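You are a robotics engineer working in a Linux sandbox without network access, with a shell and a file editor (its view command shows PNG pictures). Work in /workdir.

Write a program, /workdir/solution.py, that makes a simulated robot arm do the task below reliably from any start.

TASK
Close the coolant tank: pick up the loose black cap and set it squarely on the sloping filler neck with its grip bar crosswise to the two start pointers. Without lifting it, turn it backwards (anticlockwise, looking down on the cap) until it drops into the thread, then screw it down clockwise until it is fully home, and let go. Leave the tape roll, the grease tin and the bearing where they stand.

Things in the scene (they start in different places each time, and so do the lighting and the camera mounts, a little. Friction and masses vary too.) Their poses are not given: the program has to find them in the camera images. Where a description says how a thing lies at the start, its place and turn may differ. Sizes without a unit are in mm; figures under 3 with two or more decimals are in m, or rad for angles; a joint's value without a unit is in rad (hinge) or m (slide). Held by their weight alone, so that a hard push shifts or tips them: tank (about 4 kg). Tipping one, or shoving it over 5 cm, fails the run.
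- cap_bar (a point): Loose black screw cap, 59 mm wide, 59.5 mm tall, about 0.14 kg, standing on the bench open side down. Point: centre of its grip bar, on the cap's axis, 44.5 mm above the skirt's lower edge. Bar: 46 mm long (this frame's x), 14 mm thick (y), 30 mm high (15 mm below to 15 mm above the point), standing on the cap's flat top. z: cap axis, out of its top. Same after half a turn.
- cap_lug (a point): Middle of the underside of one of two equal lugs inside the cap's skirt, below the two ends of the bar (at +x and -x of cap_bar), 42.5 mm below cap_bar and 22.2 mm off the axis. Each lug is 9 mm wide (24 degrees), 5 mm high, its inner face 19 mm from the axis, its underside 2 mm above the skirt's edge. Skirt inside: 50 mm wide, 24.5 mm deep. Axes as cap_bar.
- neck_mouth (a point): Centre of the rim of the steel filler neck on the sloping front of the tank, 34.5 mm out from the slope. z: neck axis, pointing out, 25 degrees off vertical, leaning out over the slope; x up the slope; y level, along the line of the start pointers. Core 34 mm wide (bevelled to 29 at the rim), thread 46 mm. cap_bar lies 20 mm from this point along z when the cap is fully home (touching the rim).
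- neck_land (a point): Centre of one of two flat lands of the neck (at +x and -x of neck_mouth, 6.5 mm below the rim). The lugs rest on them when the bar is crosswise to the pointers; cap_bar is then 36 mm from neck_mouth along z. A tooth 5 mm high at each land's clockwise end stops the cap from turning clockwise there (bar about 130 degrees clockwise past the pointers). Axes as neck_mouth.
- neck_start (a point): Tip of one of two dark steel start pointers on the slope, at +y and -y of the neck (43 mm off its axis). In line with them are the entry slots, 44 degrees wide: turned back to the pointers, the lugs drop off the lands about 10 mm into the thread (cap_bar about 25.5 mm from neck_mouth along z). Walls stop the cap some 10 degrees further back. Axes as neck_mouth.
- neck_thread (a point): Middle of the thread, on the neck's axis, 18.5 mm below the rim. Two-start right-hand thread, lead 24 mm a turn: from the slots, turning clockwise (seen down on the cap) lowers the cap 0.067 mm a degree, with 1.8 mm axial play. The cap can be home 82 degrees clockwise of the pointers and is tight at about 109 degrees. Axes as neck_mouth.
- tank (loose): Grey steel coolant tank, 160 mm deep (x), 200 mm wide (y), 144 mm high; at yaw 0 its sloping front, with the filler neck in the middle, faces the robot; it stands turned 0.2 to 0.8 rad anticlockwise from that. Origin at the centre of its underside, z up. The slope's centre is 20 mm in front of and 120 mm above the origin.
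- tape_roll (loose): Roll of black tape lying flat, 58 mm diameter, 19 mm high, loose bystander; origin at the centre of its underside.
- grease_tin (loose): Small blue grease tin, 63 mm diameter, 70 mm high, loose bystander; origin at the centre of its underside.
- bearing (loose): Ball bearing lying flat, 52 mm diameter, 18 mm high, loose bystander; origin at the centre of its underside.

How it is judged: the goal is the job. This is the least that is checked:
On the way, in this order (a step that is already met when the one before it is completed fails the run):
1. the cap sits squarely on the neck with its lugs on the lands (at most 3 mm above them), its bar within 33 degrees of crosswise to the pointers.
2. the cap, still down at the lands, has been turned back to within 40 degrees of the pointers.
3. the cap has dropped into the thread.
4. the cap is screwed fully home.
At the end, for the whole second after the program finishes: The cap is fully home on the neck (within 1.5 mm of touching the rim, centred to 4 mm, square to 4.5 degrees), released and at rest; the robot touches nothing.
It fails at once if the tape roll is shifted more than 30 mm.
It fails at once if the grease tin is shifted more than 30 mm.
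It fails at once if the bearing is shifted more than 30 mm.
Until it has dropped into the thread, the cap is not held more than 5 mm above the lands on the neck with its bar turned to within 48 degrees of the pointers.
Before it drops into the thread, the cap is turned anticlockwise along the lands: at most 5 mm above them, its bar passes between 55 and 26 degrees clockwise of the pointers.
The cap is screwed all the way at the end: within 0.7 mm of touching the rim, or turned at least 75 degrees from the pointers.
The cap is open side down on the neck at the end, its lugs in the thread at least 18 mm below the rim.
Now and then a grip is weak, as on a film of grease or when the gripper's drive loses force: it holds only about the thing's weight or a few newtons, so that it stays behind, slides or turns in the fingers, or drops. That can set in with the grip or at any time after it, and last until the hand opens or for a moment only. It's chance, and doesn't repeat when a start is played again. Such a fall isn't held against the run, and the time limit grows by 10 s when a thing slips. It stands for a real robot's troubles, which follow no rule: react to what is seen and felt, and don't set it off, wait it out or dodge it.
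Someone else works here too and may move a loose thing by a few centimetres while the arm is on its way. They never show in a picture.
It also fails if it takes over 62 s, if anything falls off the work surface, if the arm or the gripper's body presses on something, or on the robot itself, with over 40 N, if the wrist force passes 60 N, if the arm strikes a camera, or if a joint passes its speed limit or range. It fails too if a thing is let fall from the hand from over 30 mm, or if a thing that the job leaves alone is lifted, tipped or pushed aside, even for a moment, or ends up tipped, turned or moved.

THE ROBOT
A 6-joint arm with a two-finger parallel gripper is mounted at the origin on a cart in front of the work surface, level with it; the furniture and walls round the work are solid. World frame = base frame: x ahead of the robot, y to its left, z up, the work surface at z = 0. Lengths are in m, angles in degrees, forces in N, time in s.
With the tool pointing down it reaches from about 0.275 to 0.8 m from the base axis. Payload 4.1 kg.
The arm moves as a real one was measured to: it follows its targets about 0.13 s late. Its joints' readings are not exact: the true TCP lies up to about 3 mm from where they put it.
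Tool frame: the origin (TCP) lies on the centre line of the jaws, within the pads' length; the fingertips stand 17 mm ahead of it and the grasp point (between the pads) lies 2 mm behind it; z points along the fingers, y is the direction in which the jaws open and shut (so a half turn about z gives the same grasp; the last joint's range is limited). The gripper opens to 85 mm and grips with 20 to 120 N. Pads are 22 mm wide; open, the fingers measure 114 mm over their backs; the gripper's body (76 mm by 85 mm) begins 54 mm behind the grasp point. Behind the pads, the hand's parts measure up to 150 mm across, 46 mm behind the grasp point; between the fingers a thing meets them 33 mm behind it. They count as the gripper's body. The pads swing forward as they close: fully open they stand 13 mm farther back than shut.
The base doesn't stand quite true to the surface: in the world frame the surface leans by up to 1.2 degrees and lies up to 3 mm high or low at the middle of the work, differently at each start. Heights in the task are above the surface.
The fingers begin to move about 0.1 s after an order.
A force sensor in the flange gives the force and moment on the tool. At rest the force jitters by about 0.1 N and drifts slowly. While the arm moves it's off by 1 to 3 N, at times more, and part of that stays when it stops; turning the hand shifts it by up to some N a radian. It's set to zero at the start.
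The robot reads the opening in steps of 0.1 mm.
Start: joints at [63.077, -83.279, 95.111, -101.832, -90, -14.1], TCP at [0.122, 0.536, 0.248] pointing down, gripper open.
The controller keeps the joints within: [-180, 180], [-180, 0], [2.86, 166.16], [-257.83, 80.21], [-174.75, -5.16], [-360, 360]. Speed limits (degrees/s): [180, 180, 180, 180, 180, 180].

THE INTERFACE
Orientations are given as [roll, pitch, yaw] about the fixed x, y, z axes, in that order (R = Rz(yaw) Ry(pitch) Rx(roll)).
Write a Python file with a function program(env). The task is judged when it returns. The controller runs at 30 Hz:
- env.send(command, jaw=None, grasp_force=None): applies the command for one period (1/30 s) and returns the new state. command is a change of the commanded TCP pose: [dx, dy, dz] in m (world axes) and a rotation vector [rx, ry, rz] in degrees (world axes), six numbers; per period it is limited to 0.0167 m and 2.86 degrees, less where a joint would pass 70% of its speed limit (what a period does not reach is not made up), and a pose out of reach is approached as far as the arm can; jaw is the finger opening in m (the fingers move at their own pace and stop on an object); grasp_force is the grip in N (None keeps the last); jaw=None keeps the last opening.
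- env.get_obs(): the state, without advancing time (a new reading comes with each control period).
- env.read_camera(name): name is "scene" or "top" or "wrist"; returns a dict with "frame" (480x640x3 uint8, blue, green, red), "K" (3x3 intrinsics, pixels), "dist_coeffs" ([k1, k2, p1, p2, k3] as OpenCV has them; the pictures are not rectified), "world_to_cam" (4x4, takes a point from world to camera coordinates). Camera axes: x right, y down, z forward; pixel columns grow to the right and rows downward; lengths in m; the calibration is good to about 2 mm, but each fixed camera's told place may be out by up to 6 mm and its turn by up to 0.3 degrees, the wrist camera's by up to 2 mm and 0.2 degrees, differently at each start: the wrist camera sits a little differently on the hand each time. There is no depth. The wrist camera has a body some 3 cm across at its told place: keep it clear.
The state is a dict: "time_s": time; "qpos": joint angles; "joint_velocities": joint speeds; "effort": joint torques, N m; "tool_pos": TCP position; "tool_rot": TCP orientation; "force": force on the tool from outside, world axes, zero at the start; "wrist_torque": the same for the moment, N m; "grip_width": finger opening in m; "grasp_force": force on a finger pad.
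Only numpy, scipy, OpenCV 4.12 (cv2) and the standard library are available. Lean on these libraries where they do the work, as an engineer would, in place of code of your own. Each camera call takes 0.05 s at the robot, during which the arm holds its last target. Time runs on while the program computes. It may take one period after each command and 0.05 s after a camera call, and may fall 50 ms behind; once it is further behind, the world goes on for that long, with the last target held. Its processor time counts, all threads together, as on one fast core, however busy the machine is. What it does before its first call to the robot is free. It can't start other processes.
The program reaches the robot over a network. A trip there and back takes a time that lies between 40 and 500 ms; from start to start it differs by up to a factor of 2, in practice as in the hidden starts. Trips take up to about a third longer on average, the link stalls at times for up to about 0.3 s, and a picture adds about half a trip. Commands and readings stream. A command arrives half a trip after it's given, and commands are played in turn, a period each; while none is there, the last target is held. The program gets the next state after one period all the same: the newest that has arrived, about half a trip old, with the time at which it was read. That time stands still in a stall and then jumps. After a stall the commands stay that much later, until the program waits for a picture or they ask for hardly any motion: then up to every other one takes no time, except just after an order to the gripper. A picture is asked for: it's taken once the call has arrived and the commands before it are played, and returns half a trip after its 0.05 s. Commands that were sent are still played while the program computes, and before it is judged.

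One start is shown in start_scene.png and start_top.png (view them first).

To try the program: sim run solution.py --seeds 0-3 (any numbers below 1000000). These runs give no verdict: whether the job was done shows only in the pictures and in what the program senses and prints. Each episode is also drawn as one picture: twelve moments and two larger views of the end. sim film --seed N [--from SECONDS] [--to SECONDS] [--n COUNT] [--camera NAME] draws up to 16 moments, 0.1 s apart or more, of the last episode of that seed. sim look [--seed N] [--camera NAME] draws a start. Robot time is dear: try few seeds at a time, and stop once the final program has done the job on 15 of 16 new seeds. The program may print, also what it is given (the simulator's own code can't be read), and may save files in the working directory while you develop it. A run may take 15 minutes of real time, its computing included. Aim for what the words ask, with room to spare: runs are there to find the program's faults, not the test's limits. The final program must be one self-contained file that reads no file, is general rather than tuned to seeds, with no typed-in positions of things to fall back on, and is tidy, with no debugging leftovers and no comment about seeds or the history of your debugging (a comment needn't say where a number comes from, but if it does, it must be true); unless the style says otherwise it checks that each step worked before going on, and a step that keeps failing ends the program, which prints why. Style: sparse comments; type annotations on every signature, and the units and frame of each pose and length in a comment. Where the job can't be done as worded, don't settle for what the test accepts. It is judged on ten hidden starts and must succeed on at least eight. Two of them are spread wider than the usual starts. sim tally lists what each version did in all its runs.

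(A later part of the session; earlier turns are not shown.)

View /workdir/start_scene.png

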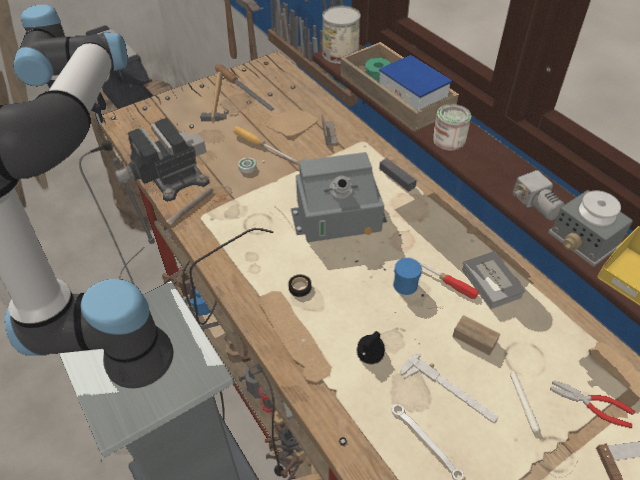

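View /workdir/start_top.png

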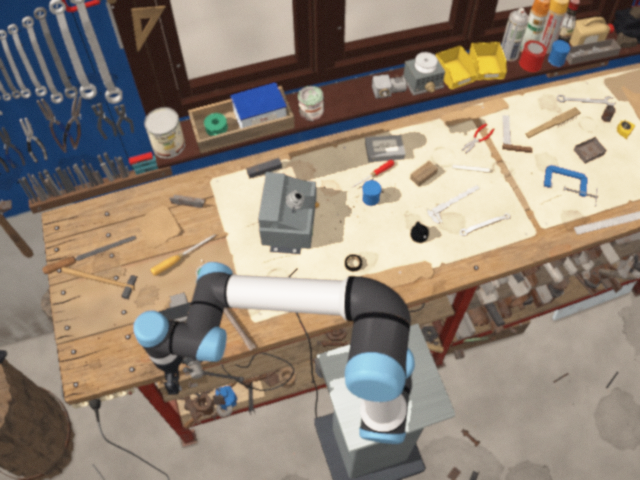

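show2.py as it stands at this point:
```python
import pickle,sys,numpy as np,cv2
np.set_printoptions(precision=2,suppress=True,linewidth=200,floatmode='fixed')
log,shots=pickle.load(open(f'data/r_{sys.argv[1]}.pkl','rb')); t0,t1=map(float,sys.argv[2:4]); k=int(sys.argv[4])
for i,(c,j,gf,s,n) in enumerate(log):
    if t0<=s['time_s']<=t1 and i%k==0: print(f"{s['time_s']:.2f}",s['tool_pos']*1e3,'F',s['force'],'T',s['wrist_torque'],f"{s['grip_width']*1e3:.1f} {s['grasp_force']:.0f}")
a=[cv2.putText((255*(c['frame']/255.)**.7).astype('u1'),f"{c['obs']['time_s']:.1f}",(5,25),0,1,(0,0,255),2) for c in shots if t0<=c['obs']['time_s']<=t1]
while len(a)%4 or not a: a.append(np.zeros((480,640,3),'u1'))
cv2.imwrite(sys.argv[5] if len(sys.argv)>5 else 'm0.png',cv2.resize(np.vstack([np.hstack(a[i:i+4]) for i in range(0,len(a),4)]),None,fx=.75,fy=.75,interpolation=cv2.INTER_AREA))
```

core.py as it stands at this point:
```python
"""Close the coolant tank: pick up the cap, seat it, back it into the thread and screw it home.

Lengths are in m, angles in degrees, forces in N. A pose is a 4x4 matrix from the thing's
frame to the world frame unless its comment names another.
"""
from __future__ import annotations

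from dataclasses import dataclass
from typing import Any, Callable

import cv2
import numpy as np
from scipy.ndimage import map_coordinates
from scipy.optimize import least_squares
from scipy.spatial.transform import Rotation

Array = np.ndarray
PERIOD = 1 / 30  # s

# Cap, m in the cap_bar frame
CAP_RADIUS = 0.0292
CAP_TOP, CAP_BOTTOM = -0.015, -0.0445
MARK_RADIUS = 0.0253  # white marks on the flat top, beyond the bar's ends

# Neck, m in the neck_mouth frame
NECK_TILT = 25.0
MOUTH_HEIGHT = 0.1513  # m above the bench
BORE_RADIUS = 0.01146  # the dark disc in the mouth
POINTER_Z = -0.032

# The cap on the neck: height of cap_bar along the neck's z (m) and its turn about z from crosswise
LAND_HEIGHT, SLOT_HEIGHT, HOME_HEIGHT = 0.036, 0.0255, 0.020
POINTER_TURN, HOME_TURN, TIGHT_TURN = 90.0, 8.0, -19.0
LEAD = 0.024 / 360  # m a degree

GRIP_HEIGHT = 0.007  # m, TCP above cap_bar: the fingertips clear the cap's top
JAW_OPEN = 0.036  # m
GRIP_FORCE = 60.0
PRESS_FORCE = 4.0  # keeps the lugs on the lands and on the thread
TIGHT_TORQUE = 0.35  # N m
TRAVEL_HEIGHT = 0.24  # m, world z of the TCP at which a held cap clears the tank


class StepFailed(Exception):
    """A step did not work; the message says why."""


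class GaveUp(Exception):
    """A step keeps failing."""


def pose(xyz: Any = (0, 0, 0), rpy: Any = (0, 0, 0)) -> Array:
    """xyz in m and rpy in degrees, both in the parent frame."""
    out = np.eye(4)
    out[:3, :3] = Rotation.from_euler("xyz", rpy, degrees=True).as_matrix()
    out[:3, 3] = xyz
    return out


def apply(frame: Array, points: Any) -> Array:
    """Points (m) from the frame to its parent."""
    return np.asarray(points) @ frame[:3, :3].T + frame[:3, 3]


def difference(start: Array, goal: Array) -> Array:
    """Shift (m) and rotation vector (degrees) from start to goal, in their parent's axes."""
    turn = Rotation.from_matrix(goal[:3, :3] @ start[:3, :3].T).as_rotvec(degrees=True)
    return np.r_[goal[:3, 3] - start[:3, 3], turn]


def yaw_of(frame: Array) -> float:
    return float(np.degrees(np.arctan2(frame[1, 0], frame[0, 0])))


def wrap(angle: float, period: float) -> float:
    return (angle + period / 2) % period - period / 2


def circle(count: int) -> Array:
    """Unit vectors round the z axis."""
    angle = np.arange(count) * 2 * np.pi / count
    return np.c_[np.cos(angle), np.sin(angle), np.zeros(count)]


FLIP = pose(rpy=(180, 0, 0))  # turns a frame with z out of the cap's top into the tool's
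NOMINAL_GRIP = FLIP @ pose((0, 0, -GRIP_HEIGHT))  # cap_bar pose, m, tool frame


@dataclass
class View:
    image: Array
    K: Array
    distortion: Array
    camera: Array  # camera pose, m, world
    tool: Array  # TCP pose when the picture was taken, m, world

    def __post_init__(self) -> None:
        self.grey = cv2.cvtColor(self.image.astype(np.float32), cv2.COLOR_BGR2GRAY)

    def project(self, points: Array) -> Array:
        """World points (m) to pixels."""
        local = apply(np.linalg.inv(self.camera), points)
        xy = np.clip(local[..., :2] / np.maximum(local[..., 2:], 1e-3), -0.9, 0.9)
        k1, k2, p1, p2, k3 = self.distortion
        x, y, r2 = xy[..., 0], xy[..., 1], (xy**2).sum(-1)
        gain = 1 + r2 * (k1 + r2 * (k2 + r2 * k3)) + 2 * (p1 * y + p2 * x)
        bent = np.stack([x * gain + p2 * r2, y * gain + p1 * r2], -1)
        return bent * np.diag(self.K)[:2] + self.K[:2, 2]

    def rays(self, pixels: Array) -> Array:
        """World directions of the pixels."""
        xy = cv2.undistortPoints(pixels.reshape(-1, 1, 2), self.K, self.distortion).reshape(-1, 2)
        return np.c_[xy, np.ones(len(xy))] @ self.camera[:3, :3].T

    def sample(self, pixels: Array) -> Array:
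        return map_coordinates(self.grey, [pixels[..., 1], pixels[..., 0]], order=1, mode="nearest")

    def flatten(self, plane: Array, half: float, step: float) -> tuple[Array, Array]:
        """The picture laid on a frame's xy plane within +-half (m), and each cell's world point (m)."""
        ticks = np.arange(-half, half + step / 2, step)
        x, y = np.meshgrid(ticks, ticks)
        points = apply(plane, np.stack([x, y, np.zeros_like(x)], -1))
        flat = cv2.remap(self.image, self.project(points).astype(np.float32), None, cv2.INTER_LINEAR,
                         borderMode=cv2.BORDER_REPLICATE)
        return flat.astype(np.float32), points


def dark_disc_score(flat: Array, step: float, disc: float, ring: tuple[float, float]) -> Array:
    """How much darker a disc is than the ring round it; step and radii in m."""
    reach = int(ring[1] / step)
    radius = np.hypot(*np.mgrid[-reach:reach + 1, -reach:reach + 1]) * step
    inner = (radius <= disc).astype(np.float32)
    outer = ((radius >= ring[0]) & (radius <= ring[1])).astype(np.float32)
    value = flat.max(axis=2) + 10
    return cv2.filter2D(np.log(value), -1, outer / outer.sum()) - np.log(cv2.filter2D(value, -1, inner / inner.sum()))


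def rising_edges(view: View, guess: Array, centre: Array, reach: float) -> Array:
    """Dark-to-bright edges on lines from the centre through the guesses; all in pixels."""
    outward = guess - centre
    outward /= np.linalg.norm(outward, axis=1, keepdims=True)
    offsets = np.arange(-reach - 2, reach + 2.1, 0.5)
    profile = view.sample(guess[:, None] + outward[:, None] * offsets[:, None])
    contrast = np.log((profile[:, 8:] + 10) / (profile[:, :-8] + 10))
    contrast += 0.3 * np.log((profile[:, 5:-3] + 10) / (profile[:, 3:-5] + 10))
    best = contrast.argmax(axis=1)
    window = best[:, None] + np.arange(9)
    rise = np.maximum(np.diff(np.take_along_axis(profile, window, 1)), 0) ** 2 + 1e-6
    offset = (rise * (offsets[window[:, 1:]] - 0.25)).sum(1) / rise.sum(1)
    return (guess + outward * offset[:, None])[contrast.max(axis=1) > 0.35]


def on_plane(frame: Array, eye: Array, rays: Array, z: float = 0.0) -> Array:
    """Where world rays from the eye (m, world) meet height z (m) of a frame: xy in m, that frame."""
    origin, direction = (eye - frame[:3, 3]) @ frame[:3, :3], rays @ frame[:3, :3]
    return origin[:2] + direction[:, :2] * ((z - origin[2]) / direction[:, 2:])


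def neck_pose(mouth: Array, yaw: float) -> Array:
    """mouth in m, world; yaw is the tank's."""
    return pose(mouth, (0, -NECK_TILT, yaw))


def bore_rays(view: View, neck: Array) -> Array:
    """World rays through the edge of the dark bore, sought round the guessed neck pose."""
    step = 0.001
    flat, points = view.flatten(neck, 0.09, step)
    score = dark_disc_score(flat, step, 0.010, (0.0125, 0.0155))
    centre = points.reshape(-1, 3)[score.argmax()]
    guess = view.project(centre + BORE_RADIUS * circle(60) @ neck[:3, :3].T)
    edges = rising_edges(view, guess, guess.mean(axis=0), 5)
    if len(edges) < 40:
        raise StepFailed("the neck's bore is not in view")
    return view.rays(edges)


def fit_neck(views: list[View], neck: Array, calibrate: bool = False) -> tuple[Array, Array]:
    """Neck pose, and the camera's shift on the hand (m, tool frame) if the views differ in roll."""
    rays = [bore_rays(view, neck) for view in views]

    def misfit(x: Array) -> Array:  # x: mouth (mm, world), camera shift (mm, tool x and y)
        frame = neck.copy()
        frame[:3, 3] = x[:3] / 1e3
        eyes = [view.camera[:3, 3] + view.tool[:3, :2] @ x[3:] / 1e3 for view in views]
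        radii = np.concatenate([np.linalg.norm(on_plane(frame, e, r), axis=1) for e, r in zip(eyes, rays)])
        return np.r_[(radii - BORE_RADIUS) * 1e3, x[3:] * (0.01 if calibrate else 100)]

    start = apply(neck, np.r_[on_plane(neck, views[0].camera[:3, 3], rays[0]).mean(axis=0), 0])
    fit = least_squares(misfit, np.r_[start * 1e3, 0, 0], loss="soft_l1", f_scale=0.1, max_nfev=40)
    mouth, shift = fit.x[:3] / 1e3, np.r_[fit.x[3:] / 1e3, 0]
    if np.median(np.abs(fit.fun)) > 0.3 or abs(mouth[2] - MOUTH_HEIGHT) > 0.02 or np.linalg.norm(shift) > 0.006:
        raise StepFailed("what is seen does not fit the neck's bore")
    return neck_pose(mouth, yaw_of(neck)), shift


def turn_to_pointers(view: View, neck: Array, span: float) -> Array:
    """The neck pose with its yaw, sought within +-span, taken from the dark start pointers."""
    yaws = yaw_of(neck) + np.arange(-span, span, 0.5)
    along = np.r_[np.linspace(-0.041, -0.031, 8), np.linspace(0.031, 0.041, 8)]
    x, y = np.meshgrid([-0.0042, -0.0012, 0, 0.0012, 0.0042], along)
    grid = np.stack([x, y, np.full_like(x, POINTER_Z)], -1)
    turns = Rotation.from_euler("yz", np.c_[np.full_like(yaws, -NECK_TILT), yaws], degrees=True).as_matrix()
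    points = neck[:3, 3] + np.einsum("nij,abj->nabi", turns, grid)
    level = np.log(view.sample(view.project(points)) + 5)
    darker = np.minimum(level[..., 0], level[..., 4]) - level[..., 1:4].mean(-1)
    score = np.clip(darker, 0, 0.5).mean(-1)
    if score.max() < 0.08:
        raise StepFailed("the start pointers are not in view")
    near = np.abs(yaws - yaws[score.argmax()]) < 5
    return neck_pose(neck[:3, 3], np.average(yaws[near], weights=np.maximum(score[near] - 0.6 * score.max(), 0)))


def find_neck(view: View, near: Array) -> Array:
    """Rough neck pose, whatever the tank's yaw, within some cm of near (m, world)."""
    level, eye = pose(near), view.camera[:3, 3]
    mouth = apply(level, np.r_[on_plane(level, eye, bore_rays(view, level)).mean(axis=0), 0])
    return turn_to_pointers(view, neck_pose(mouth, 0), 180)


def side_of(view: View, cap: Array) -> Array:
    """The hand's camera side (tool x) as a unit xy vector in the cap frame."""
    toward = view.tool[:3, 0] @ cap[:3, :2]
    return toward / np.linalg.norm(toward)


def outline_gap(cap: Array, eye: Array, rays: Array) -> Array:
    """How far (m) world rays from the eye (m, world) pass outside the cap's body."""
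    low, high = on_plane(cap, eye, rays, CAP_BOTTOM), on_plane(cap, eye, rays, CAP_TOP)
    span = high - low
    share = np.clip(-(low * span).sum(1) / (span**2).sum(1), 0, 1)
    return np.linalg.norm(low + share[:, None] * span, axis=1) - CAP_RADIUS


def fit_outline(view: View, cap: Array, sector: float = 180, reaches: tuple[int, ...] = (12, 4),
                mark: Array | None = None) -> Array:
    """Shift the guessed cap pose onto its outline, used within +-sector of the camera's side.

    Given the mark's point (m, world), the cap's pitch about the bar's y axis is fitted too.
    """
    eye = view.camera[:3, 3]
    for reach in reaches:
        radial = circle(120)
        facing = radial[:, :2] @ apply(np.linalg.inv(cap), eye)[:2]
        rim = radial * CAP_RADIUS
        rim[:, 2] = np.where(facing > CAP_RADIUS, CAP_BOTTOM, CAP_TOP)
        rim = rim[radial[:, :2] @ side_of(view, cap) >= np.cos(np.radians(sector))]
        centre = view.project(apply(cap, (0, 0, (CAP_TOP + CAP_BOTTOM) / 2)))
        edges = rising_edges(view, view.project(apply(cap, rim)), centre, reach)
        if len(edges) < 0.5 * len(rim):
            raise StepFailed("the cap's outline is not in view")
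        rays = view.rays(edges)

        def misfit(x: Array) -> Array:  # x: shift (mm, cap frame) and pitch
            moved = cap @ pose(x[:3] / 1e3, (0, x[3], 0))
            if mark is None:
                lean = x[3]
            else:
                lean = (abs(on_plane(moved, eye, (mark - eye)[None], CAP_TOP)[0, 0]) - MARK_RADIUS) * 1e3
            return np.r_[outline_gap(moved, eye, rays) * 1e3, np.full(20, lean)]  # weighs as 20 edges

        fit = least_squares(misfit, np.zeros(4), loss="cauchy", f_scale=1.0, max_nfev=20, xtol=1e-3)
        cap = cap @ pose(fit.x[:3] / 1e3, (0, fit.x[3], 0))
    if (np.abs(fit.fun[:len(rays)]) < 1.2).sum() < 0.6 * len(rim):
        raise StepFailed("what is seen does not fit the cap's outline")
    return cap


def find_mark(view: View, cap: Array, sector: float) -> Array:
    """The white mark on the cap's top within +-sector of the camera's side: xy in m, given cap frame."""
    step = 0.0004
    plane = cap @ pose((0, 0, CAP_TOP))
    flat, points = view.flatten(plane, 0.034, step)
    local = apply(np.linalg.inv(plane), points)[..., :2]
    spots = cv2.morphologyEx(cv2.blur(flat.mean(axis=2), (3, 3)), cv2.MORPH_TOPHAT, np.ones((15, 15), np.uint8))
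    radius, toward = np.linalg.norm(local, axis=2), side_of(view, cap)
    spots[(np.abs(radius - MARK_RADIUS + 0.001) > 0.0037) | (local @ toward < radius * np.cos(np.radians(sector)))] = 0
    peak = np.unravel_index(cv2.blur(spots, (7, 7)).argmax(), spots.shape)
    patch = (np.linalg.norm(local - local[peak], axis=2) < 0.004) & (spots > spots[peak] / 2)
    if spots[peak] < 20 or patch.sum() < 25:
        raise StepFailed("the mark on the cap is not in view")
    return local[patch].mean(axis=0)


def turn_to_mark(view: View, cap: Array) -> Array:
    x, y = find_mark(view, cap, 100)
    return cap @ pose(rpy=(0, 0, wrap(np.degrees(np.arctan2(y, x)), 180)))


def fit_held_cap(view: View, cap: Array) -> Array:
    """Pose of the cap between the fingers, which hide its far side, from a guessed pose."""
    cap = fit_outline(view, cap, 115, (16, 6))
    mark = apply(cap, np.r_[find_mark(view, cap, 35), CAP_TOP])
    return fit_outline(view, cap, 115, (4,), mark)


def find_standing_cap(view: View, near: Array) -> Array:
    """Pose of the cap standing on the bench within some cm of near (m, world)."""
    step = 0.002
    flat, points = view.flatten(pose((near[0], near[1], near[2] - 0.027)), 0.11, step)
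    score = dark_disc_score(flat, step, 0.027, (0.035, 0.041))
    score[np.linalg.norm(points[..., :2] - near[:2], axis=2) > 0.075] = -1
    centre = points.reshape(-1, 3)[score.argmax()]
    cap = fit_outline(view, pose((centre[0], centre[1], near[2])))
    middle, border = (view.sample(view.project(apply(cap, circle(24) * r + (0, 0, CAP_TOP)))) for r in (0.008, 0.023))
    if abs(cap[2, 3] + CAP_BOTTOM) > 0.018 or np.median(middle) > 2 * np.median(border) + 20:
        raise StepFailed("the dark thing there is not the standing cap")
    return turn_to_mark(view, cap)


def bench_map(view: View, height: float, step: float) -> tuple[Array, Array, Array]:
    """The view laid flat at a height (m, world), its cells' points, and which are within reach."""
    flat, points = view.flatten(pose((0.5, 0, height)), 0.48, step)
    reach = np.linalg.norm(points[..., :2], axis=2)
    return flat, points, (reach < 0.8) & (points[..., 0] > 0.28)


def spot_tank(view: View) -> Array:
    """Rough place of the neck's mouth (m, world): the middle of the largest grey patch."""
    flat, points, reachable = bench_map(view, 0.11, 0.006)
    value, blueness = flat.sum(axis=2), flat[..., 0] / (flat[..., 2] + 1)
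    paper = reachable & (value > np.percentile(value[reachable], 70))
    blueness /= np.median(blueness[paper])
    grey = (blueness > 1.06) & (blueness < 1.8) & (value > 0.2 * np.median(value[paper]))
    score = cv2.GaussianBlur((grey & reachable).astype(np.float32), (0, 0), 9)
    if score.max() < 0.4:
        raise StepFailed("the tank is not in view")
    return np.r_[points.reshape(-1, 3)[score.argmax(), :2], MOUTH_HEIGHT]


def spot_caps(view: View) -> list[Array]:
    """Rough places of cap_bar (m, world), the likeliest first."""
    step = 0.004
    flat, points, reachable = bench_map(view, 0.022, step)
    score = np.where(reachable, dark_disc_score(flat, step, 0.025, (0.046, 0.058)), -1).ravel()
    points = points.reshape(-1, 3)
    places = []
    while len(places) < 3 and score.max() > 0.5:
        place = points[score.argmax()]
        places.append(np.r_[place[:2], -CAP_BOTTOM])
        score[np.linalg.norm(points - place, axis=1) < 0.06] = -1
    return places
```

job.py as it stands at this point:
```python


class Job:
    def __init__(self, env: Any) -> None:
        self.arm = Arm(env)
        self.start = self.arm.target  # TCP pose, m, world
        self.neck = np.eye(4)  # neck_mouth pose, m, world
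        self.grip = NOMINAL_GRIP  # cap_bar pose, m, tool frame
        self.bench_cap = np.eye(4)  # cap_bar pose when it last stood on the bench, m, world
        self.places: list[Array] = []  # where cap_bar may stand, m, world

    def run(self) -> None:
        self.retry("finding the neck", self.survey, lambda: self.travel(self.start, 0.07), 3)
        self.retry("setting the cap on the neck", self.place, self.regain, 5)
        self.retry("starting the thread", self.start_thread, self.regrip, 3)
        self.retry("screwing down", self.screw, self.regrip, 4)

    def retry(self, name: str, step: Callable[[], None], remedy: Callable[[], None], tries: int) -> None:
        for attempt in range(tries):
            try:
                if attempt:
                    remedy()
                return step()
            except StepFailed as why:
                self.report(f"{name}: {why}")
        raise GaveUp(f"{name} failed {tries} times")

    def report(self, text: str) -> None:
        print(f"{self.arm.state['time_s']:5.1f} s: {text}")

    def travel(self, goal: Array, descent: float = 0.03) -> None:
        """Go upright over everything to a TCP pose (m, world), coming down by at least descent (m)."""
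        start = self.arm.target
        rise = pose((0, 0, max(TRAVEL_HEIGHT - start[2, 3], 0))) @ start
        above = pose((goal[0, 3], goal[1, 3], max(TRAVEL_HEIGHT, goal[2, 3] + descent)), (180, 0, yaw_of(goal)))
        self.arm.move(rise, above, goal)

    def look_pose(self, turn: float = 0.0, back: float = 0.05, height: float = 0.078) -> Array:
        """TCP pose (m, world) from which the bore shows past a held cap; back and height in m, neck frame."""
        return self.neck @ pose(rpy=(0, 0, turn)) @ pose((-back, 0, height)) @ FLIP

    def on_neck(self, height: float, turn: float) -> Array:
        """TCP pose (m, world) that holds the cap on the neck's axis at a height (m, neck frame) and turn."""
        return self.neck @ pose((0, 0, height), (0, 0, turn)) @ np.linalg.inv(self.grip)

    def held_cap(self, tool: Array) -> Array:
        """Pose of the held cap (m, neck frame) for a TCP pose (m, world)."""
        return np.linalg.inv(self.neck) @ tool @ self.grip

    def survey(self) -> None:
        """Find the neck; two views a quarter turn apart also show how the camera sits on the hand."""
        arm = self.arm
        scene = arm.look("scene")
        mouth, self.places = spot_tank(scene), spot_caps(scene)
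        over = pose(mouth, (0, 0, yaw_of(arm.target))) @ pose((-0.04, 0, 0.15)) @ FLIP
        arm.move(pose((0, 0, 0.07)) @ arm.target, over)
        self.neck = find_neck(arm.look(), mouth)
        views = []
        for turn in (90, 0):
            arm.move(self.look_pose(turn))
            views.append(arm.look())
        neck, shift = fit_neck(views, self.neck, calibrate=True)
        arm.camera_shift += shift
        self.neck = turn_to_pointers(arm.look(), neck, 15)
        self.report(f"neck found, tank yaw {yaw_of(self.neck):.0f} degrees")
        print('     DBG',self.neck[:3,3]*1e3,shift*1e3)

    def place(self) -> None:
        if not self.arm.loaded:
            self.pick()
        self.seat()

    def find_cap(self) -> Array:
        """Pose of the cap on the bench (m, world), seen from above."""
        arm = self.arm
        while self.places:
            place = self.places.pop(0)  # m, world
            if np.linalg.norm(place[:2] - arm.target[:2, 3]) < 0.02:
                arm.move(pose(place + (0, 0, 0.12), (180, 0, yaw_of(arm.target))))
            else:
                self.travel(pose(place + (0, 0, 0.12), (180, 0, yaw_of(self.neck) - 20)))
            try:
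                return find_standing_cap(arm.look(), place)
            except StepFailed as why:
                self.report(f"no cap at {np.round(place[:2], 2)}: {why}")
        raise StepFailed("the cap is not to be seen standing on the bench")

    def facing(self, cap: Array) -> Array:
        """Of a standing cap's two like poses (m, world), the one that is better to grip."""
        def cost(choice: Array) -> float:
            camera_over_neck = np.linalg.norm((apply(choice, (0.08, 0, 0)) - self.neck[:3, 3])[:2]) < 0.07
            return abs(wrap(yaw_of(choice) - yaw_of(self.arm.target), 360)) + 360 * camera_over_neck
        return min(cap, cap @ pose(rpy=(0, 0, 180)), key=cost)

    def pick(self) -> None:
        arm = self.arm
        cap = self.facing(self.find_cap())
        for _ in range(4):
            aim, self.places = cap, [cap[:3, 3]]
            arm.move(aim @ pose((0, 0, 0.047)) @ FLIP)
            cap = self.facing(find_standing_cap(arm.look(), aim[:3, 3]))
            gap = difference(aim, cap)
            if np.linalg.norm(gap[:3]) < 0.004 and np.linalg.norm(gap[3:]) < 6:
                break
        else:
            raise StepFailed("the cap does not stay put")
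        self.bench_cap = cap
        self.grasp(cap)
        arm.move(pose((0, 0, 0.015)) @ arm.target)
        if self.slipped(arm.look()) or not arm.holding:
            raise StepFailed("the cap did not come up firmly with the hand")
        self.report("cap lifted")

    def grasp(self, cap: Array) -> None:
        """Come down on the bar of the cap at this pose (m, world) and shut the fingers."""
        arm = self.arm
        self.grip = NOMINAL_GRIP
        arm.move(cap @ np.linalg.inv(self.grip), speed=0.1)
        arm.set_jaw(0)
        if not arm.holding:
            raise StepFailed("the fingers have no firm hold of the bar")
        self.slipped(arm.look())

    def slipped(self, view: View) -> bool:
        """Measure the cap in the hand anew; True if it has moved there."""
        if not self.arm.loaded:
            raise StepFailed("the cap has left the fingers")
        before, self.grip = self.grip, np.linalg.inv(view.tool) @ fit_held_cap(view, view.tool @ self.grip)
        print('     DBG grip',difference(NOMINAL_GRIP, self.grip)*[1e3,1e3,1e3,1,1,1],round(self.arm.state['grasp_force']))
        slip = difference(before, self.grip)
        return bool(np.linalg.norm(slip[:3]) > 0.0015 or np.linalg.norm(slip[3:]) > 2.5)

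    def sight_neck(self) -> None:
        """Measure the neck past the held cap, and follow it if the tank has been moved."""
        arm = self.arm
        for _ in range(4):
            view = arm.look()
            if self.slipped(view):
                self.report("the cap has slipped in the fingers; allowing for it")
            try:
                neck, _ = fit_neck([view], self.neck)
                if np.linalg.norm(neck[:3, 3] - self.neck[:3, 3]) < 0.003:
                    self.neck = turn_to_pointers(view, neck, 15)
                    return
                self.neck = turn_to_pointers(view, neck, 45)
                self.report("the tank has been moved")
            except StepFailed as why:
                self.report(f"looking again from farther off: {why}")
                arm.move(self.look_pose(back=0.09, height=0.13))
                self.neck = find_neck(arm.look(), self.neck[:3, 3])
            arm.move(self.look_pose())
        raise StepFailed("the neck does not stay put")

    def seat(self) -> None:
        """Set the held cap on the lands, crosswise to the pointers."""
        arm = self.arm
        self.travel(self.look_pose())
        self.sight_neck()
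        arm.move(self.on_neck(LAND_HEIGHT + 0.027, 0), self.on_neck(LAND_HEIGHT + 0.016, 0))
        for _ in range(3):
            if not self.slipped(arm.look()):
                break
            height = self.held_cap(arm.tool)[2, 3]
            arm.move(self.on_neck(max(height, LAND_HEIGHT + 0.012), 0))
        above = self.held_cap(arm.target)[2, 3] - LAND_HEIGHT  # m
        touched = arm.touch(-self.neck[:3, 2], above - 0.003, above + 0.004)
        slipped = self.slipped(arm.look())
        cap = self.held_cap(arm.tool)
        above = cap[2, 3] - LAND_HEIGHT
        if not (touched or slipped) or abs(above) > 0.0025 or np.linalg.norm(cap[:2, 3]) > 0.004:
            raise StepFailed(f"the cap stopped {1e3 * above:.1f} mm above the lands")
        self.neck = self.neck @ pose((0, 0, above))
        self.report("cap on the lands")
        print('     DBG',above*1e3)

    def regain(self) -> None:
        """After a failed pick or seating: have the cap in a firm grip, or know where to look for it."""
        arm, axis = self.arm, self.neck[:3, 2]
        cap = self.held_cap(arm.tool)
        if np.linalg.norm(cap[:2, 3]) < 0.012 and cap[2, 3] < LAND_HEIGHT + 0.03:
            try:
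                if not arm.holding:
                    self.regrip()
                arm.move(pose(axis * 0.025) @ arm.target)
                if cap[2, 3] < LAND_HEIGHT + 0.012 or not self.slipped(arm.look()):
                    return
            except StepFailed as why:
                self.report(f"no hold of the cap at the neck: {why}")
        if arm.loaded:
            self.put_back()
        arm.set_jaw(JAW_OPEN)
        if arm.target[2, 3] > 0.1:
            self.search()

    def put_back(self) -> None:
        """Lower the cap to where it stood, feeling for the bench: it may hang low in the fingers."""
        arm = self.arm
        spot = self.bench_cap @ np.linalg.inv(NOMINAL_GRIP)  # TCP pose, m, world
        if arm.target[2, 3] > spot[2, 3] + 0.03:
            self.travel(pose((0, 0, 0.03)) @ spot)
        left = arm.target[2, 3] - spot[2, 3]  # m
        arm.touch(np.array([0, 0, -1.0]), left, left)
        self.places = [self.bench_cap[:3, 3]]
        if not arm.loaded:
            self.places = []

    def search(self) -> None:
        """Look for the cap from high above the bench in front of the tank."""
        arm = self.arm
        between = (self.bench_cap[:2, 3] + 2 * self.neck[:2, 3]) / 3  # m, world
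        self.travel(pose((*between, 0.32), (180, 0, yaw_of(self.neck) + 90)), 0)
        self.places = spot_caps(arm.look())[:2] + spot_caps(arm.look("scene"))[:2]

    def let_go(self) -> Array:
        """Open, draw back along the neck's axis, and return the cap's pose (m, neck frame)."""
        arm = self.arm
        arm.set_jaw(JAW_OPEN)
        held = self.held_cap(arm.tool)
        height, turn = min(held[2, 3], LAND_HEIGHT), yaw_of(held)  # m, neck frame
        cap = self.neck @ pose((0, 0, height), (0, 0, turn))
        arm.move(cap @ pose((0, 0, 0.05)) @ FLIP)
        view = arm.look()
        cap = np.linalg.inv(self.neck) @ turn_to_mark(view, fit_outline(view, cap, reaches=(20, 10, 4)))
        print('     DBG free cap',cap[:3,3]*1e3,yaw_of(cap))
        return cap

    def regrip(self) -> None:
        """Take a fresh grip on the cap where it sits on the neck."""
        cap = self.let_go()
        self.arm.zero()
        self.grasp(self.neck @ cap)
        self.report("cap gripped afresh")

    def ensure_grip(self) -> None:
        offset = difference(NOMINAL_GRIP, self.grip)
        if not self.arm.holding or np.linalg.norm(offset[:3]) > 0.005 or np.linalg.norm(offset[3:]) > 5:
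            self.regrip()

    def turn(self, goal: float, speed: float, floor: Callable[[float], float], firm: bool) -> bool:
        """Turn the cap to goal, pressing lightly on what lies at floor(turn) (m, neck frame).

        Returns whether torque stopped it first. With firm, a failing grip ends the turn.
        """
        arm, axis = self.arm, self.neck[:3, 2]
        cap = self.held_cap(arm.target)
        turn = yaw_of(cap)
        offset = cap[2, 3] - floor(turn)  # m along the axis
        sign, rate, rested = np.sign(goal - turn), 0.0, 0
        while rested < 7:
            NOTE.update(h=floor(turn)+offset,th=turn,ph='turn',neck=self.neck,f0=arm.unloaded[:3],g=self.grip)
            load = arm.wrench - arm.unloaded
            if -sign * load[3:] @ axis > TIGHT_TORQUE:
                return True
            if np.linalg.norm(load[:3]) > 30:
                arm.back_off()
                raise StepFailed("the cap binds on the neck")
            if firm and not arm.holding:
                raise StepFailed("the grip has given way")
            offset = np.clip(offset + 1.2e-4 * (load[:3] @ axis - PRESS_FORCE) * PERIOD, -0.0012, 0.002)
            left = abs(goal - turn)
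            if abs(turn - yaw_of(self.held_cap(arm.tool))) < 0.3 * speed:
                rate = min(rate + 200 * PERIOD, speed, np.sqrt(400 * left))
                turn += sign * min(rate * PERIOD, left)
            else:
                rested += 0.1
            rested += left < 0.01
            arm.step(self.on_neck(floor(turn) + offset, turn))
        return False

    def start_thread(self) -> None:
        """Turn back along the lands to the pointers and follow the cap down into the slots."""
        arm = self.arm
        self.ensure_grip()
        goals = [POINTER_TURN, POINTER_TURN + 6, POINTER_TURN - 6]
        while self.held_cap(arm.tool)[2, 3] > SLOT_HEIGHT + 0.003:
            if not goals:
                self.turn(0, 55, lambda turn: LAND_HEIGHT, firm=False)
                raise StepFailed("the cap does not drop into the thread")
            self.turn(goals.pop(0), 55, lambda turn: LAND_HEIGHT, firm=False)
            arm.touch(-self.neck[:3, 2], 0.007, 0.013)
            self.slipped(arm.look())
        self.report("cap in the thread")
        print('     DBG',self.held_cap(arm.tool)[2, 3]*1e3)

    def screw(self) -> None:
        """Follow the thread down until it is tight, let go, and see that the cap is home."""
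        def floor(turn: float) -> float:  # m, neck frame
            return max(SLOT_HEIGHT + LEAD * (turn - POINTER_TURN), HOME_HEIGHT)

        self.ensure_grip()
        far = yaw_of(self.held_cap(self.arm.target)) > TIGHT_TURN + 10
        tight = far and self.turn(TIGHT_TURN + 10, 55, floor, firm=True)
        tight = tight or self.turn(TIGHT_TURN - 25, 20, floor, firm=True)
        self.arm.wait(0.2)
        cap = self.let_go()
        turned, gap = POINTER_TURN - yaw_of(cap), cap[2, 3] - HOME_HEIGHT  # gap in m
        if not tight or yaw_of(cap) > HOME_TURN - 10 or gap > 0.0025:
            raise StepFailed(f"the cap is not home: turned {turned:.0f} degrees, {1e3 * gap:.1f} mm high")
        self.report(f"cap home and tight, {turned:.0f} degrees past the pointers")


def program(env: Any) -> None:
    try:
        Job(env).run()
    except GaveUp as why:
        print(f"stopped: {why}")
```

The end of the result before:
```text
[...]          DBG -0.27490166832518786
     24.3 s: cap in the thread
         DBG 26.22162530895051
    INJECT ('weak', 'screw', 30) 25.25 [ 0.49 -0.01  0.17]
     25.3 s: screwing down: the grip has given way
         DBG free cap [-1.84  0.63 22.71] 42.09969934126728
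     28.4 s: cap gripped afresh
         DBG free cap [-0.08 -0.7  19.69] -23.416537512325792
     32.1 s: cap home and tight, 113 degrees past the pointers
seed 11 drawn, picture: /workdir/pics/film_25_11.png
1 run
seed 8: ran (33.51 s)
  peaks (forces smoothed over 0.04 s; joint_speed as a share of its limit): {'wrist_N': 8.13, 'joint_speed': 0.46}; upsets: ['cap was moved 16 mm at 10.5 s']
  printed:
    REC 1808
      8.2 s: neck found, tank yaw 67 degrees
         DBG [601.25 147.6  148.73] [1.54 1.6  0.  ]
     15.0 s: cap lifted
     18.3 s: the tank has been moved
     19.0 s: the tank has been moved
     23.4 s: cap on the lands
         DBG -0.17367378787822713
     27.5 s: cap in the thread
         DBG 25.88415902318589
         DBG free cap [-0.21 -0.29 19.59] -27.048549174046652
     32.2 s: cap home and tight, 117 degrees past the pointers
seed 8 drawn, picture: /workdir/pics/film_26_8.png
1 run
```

```bash
cd /workdir; python3 show2.py 1686 18 32 1000 m0.png >/dev/null; python3 show2.py 1711 19 31 1000 m1.png >/dev/null;  python3 -c "
import cv2,numpy as np
cv2.imwrite('m.png',np.vstack([cv2.imread(f'm{i}.png') for i in range(2)]))"; python3 show2.py 1735 18.9 25 1000 m2.png >/dev/null
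```

View /workdir/m.png

View /workdir/m2.png

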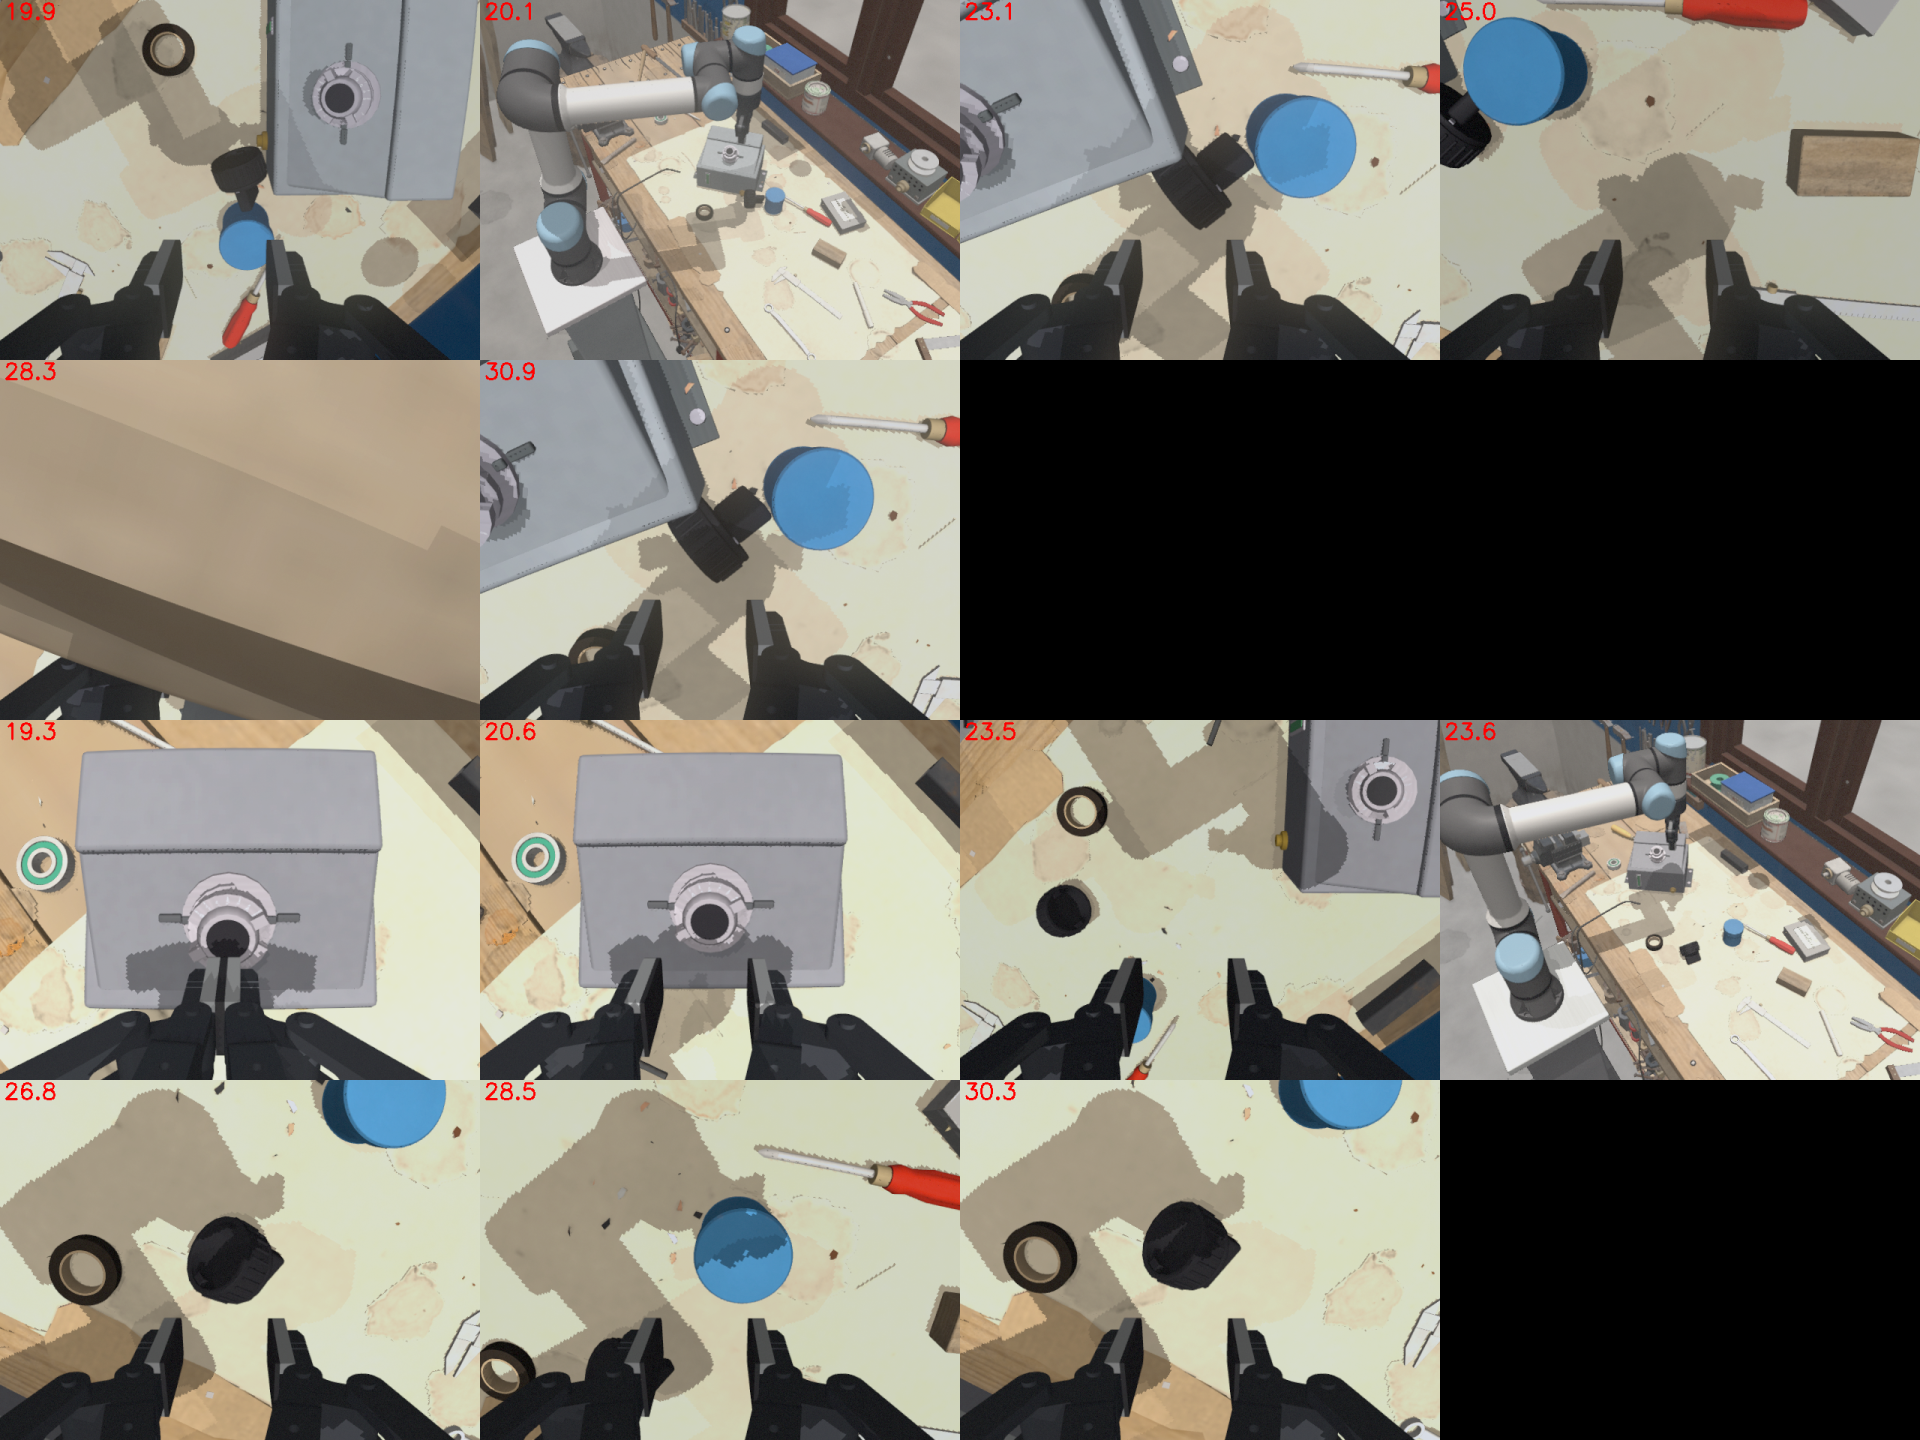

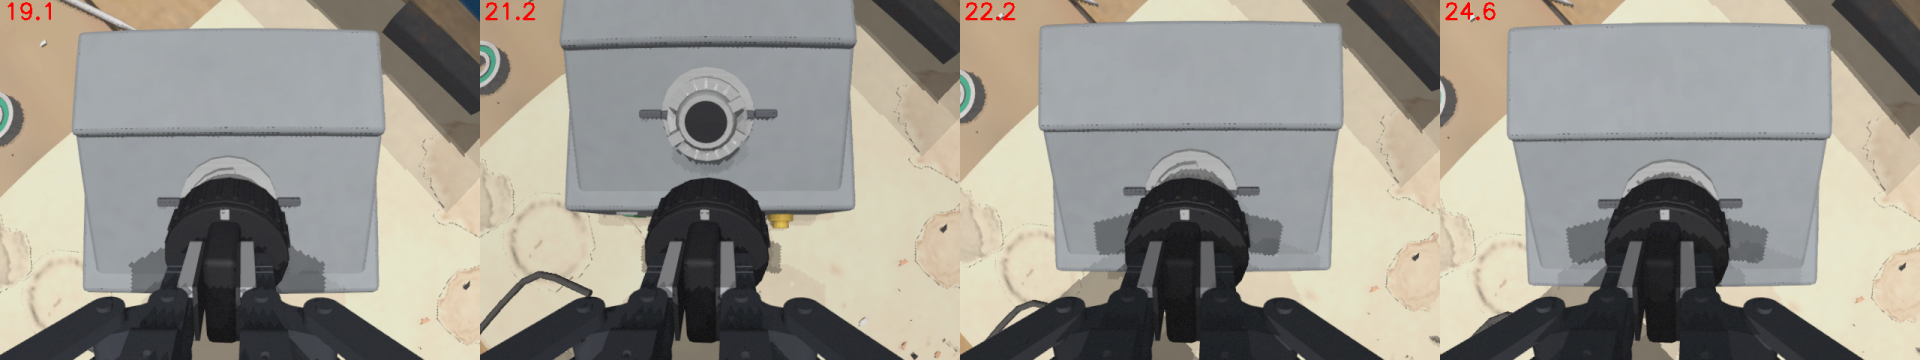

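```bash
cd /workdir; python3 - <<'E'
s=open('core.py').read()
s=s.replace('''JAW_OPEN = 0.036  # m
''','''JAW_OPEN, JAW_NARROW = 0.036, 0.028  # m: to see the cap between the fingers, and to pass its neighbours
''')
s=s.replace("score = np.where(reachable, dark_disc_score","score = np.where(reachable & (points[..., 0] < SHELF_LIMIT), dark_disc_score")
s=s.replace('''TRAVEL_HEIGHT =''','''SHELF_LIMIT = 0.7  # m, world x beyond which a low hand would come too near the shelf
TRAVEL_HEIGHT =''')
open('core.py','w').write(s)
s=open('job.py').read()
def rep(a,b):
    global s
    assert a in s,a
    s=s.replace(a,b)
rep('''        for _ in range(3):
            if not self.slipped(arm.look()):
                break
            height = self.held_cap(arm.tool)[2, 3]
            arm.move(self.on_neck(max(height, LAND_HEIGHT + 0.012), 0))
''','''        slipped, height = self.slipped(arm.look()), self.held_cap(arm.tool)[2, 3]  # m, neck frame
        if slipped and height > LAND_HEIGHT + 0.009:
            arm.move(self.on_neck(height, 0))
''')
rep('''                if cap[2, 3] < LAND_HEIGHT + 0.012 or not self.slipped(arm.look()):
                    return
''','''                self.slipped(arm.look())
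                return
''')
rep('''        self.grip = NOMINAL_GRIP
        arm.move(cap''','''        self.grip, arm.jaw = NOMINAL_GRIP, JAW_NARROW
        arm.move(cap''')
rep('''        if arm.loaded:
            self.put_back()
        arm.set_jaw(JAW_OPEN)
        if arm.target[2, 3] > 0.1:
            self.search()
''','''        if arm.loaded:
            self.put_back()
        arm.set_jaw(JAW_OPEN)
        if arm.target[2, 3] > self.bench_cap[2, 3] + 0.03:
            self.places = []
''')
rep('''        self.places = [self.bench_cap[:3, 3]]
        if not arm.loaded:
            self.places = []
''','''        self.places = [self.bench_cap[:3, 3]]
''')
a=s.index("    def find_cap("); b=s.index("    def facing(")
s=s[:a]+'''    def find_cap(self) -> Array:
        """Pose of the cap on the bench (m, world): where it is expected, else wherever a search shows it."""
        arm = self.arm
        for searched in (False, True):
            for place in self.search() if searched else self.places:  # m, world
                if np.linalg.norm(place[:2] - arm.target[:2, 3]) < 0.02:
                    arm.move(pose(place + (0, 0, 0.12), (180, 0, yaw_of(arm.target))))
                else:
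                    self.travel(pose(place + (0, 0, 0.12), (180, 0, yaw_of(self.neck) - 20)))
                try:
                    return find_standing_cap(arm.look(), place)
                except StepFailed as why:
                    self.report(f"no standing cap at {np.round(place[:2], 2)}: {why}")
        raise GaveUp("the cap is not to be seen standing open side down; it may have toppled or rolled off")

    def search(self) -> list[Array]:
        """Places (m, world) that look like the cap from high above the bench in front of the tank."""
        arm = self.arm
        front = apply(pose(self.neck[:3, 3], (0, 0, yaw_of(self.neck))), (-0.15, 0, 0))  # m, world
        self.travel(pose((*front[:2], 0.32), (180, 0, yaw_of(self.neck) - 20)), 0)
        places: list[Array] = []
        for place in spot_caps(arm.look())[:1] + spot_caps(arm.look("scene")):
            if all(np.linalg.norm(place - other) > 0.04 for other in places):
                places.append(place)
        return places

'''+s[b:]
a=s.index("    def search(self) -> None"); b=s.index("    def let_go(")
s=s[:a]+s[b:]
rep('''        while rested < 7:
''','''        for _ in range(400):
''')
rep('''            else:
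                rested += 0.1
            rested += left < 0.01
            arm.step(self.on_neck(floor(turn) + offset, turn))
        return False
''','''            arm.step(self.on_neck(floor(turn) + offset, turn))
            rested += left < 0.01
            if rested > 6:
                return False
        raise StepFailed("the hand does not follow the turn")
''')
open('job.py','w').write(s)
E
cat > t5.py <<'E'
import re,pickle,glob,numpy as np
src=open('core.py').read()
src=src.replace("    if score.max() < 0.08:","    far=np.abs(yaws-yaws[score.argmax()])>20; L.append(f'ptr {score.max():.2f}/{score[far].max() if far.any() else 0:.2f}')\n    if score.max() < 0.08:")
src=src.replace("    centre = points.reshape(-1, 3)[score.argmax()]\n    guess","    centre = points.reshape(-1, 3)[score.argmax()]; L.append(f'bore {score.max():.2f}/{score[np.linalg.norm(points-centre,axis=2)>.015].max():.2f}')\n    guess")
src=src.replace("    if spots[peak] < 20","    L.append(f'mark {spots[peak]:.0f} {patch.sum()}')\n    if spots[peak] < 20")
src=src.replace("    if (np.abs(fit.fun[:len(rays)])","    L.append(f'in {(np.abs(fit.fun[:len(rays)]) < 1.2).sum()/len(rim):.2f}')\n    if (np.abs(fit.fun[:len(rays)])")
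src=src.replace("    if score.max() < 0.4:","    c=points.reshape(-1,3)[score.argmax()]; L.append(f'tank {score.max():.2f}/{score[np.linalg.norm(points-c,axis=2)>.2].max():.2f}')\n    if score.max() < 0.4:")
src=src.replace("        places.append(np.r_","        L.append(f'{score.max():.2f}')\n        places.append(np.r_")
L=[]; exec(src)
def V(c): return View(c['frame'],c['K'],c['dist_coeffs'],np.linalg.inv(c['world_to_cam']),pose(c['obs']['tool_pos'],c['obs']['tool_rot']))
import sys
for f in sorted(glob.glob('data/r_'+sys.argv[1]+'*')):
    log,shots=pickle.load(open(f,'rb')); v=[V(c) for c in shots]; L.clear()
    m=spot_tank(v[0]); cs=spot_caps(v[0]); n=find_neck(v[1],m); n2,sh=fit_neck(v[2:4],n,True); n3=turn_to_pointers(v[3],n2,15); L.append(f'dyaw {yaw_of(n3)-yaw_of(n):.1f} |')
    c=find_standing_cap(v[5],cs[0]); find_standing_cap(v[6],c[:3,3]); print(f[7:11],*L); L.clear()
    for w in v[7:-1]:
        try: fit_held_cap(w,w.tool@NOMINAL_GRIP)
        except StepFailed: L.append('X')
    print('       ',*[x for x in L])
E
python3 t5.py 15
```

```text
1531 tank 0.93/0.24 1.07 0.76 0.55 bore 1.11/0.68 ptr 0.50/0.08 bore 1.04/0.84 bore 1.08/0.55 ptr 0.30/0.00 dyaw 0.1 | in 0.99 mark 94 81 in 0.83 mark 61 123
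        in 0.95 mark 64 118 in 0.96 in 0.96 mark 65 123 in 0.96 in 0.96 mark 128 117 in 0.96 in 0.96 mark 131 125 in 0.96 in 0.95 mark 130 114 in 0.96 in 0.95 mark 150 116 in 0.95
1532 tank 0.93/0.28 1.65 0.94 0.69 bore 1.31/1.15 ptr 0.26/0.08 bore 1.17/0.90 bore 1.27/0.68 ptr 0.50/0.00 dyaw -0.1 | in 0.89 mark 85 121 in 0.88 mark 73 124
        in 0.95 mark 73 111 in 0.95 in 0.96 mark 73 113 in 0.96 in 0.96 mark 157 115 in 0.96 in 0.96 mark 176 114 in 0.96 in 0.97 mark 174 113 in 0.97 in 0.97 mark 174 92 in 0.96
1534 tank 0.93/0.30 1.11 0.89 0.54 bore 1.28/0.34 ptr 0.29/0.08 bore 1.21/0.77 bore 1.27/0.50 ptr 0.40/0.00 dyaw -2.0 | in 0.98 mark 113 69 in 0.83 mark 67 122
        in 0.91 mark 57 130 in 0.91 in 0.95 mark 59 125 in 0.96 in 0.97 mark 123 126 in 0.97 in 0.96 mark 128 124 in 0.96 in 0.95 mark 138 123 in 0.95 in 0.96 mark 157 121 in 0.97
1535 tank 0.93/0.45 1.03 0.67 0.54 bore 1.48/0.46 ptr 0.49/0.09 bore 1.42/0.80 bore 1.48/0.64 ptr 0.25/0.00 dyaw -1.6 | in 0.88 mark 119 119 in 0.85 mark 122 113
        in 0.92 mark 111 102 in 0.94 in 0.92 mark 113 98 in 0.92 X in 0.62 mark 120 40 in 0.64 in 0.92 mark 111 101 in 0.94 in 0.97 mark 112 107 in 0.97 in 0.97 mark 137 112 in 0.97 in 0.97 mark 140 112 in 0.97 in 0.96 mark 143 110 in 0.96 in 0.97 mark 112 120 in 0.97
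1568 tank 0.91/0.17 1.01 0.72 0.52 bore 1.49/0.30 ptr 0.46/0.07 bore 1.34/0.65 bore 1.38/0.73 ptr 0.25/0.00 dyaw 3.0 | in 0.99 mark 148 86 in 0.86 mark 82 124
        in 0.92 mark 83 120 in 0.92 in 0.96 mark 82 129 in 0.96 in 0.95 mark 169 120 in 0.95 in 0.96 mark 183 124 in 0.96 in 0.96 mark 187 117 in 0.96 in 0.96 mark 191 116 in 0.96
1571 tank 0.94/0.38 1.77 0.91 0.72 bore 0.86/0.32 ptr 0.37/0.07 bore 0.90/0.58 bore 0.88/0.58 ptr 0.23/0.00 dyaw 0.9 | in 0.88 mark 86 120 in 0.87 mark 102 115
        in 0.96 mark 102 110 in 0.96 in 0.97 mark 106 115 in 0.97 in 0.97 mark 127 109 in 0.97 in 0.97 mark 132 115 in 0.97 in 0.96 mark 126 116 in 0.97 in 0.96 mark 95 116 in 0.96
1574 tank 0.94/0.63 0.98 0.56 bore 1.43/0.37 ptr 0.28/0.07 bore 1.13/0.90 bore 1.20/0.82 ptr 0.20/0.00 dyaw 3.9 | in 0.97 mark 121 84 in 0.85 mark 113 119
        in 0.92 mark 102 106 in 0.92 in 0.94 mark 102 107 in 0.92 X in 0.62 mark 70 29 in 0.65 in 0.92 mark 102 105 in 0.92 in 0.95 mark 102 112 in 0.94 in 0.95 mark 127 112 in 0.95 in 0.95 mark 137 117 in 0.95 in 0.95 mark 141 115 in 0.95 in 0.94 mark 165 78 in 0.94
1592 tank 0.92/0.63 1.44 0.57 bore 1.43/0.40 ptr 0.16/0.10 bore 1.44/0.64 bore 1.44/0.36 ptr 0.13/0.00 dyaw 5.0 | in 0.91 mark 122 121 in 0.88 mark 129 124
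        in 0.94 mark 129 115 in 0.92 in 0.99 mark 130 121 in 0.99 in 0.99 mark 130 129 in 0.99 in 0.96 mark 155 122 in 0.96 in 0.99 mark 155 123 in 0.99 in 0.99 mark 153 118 in 0.99
```

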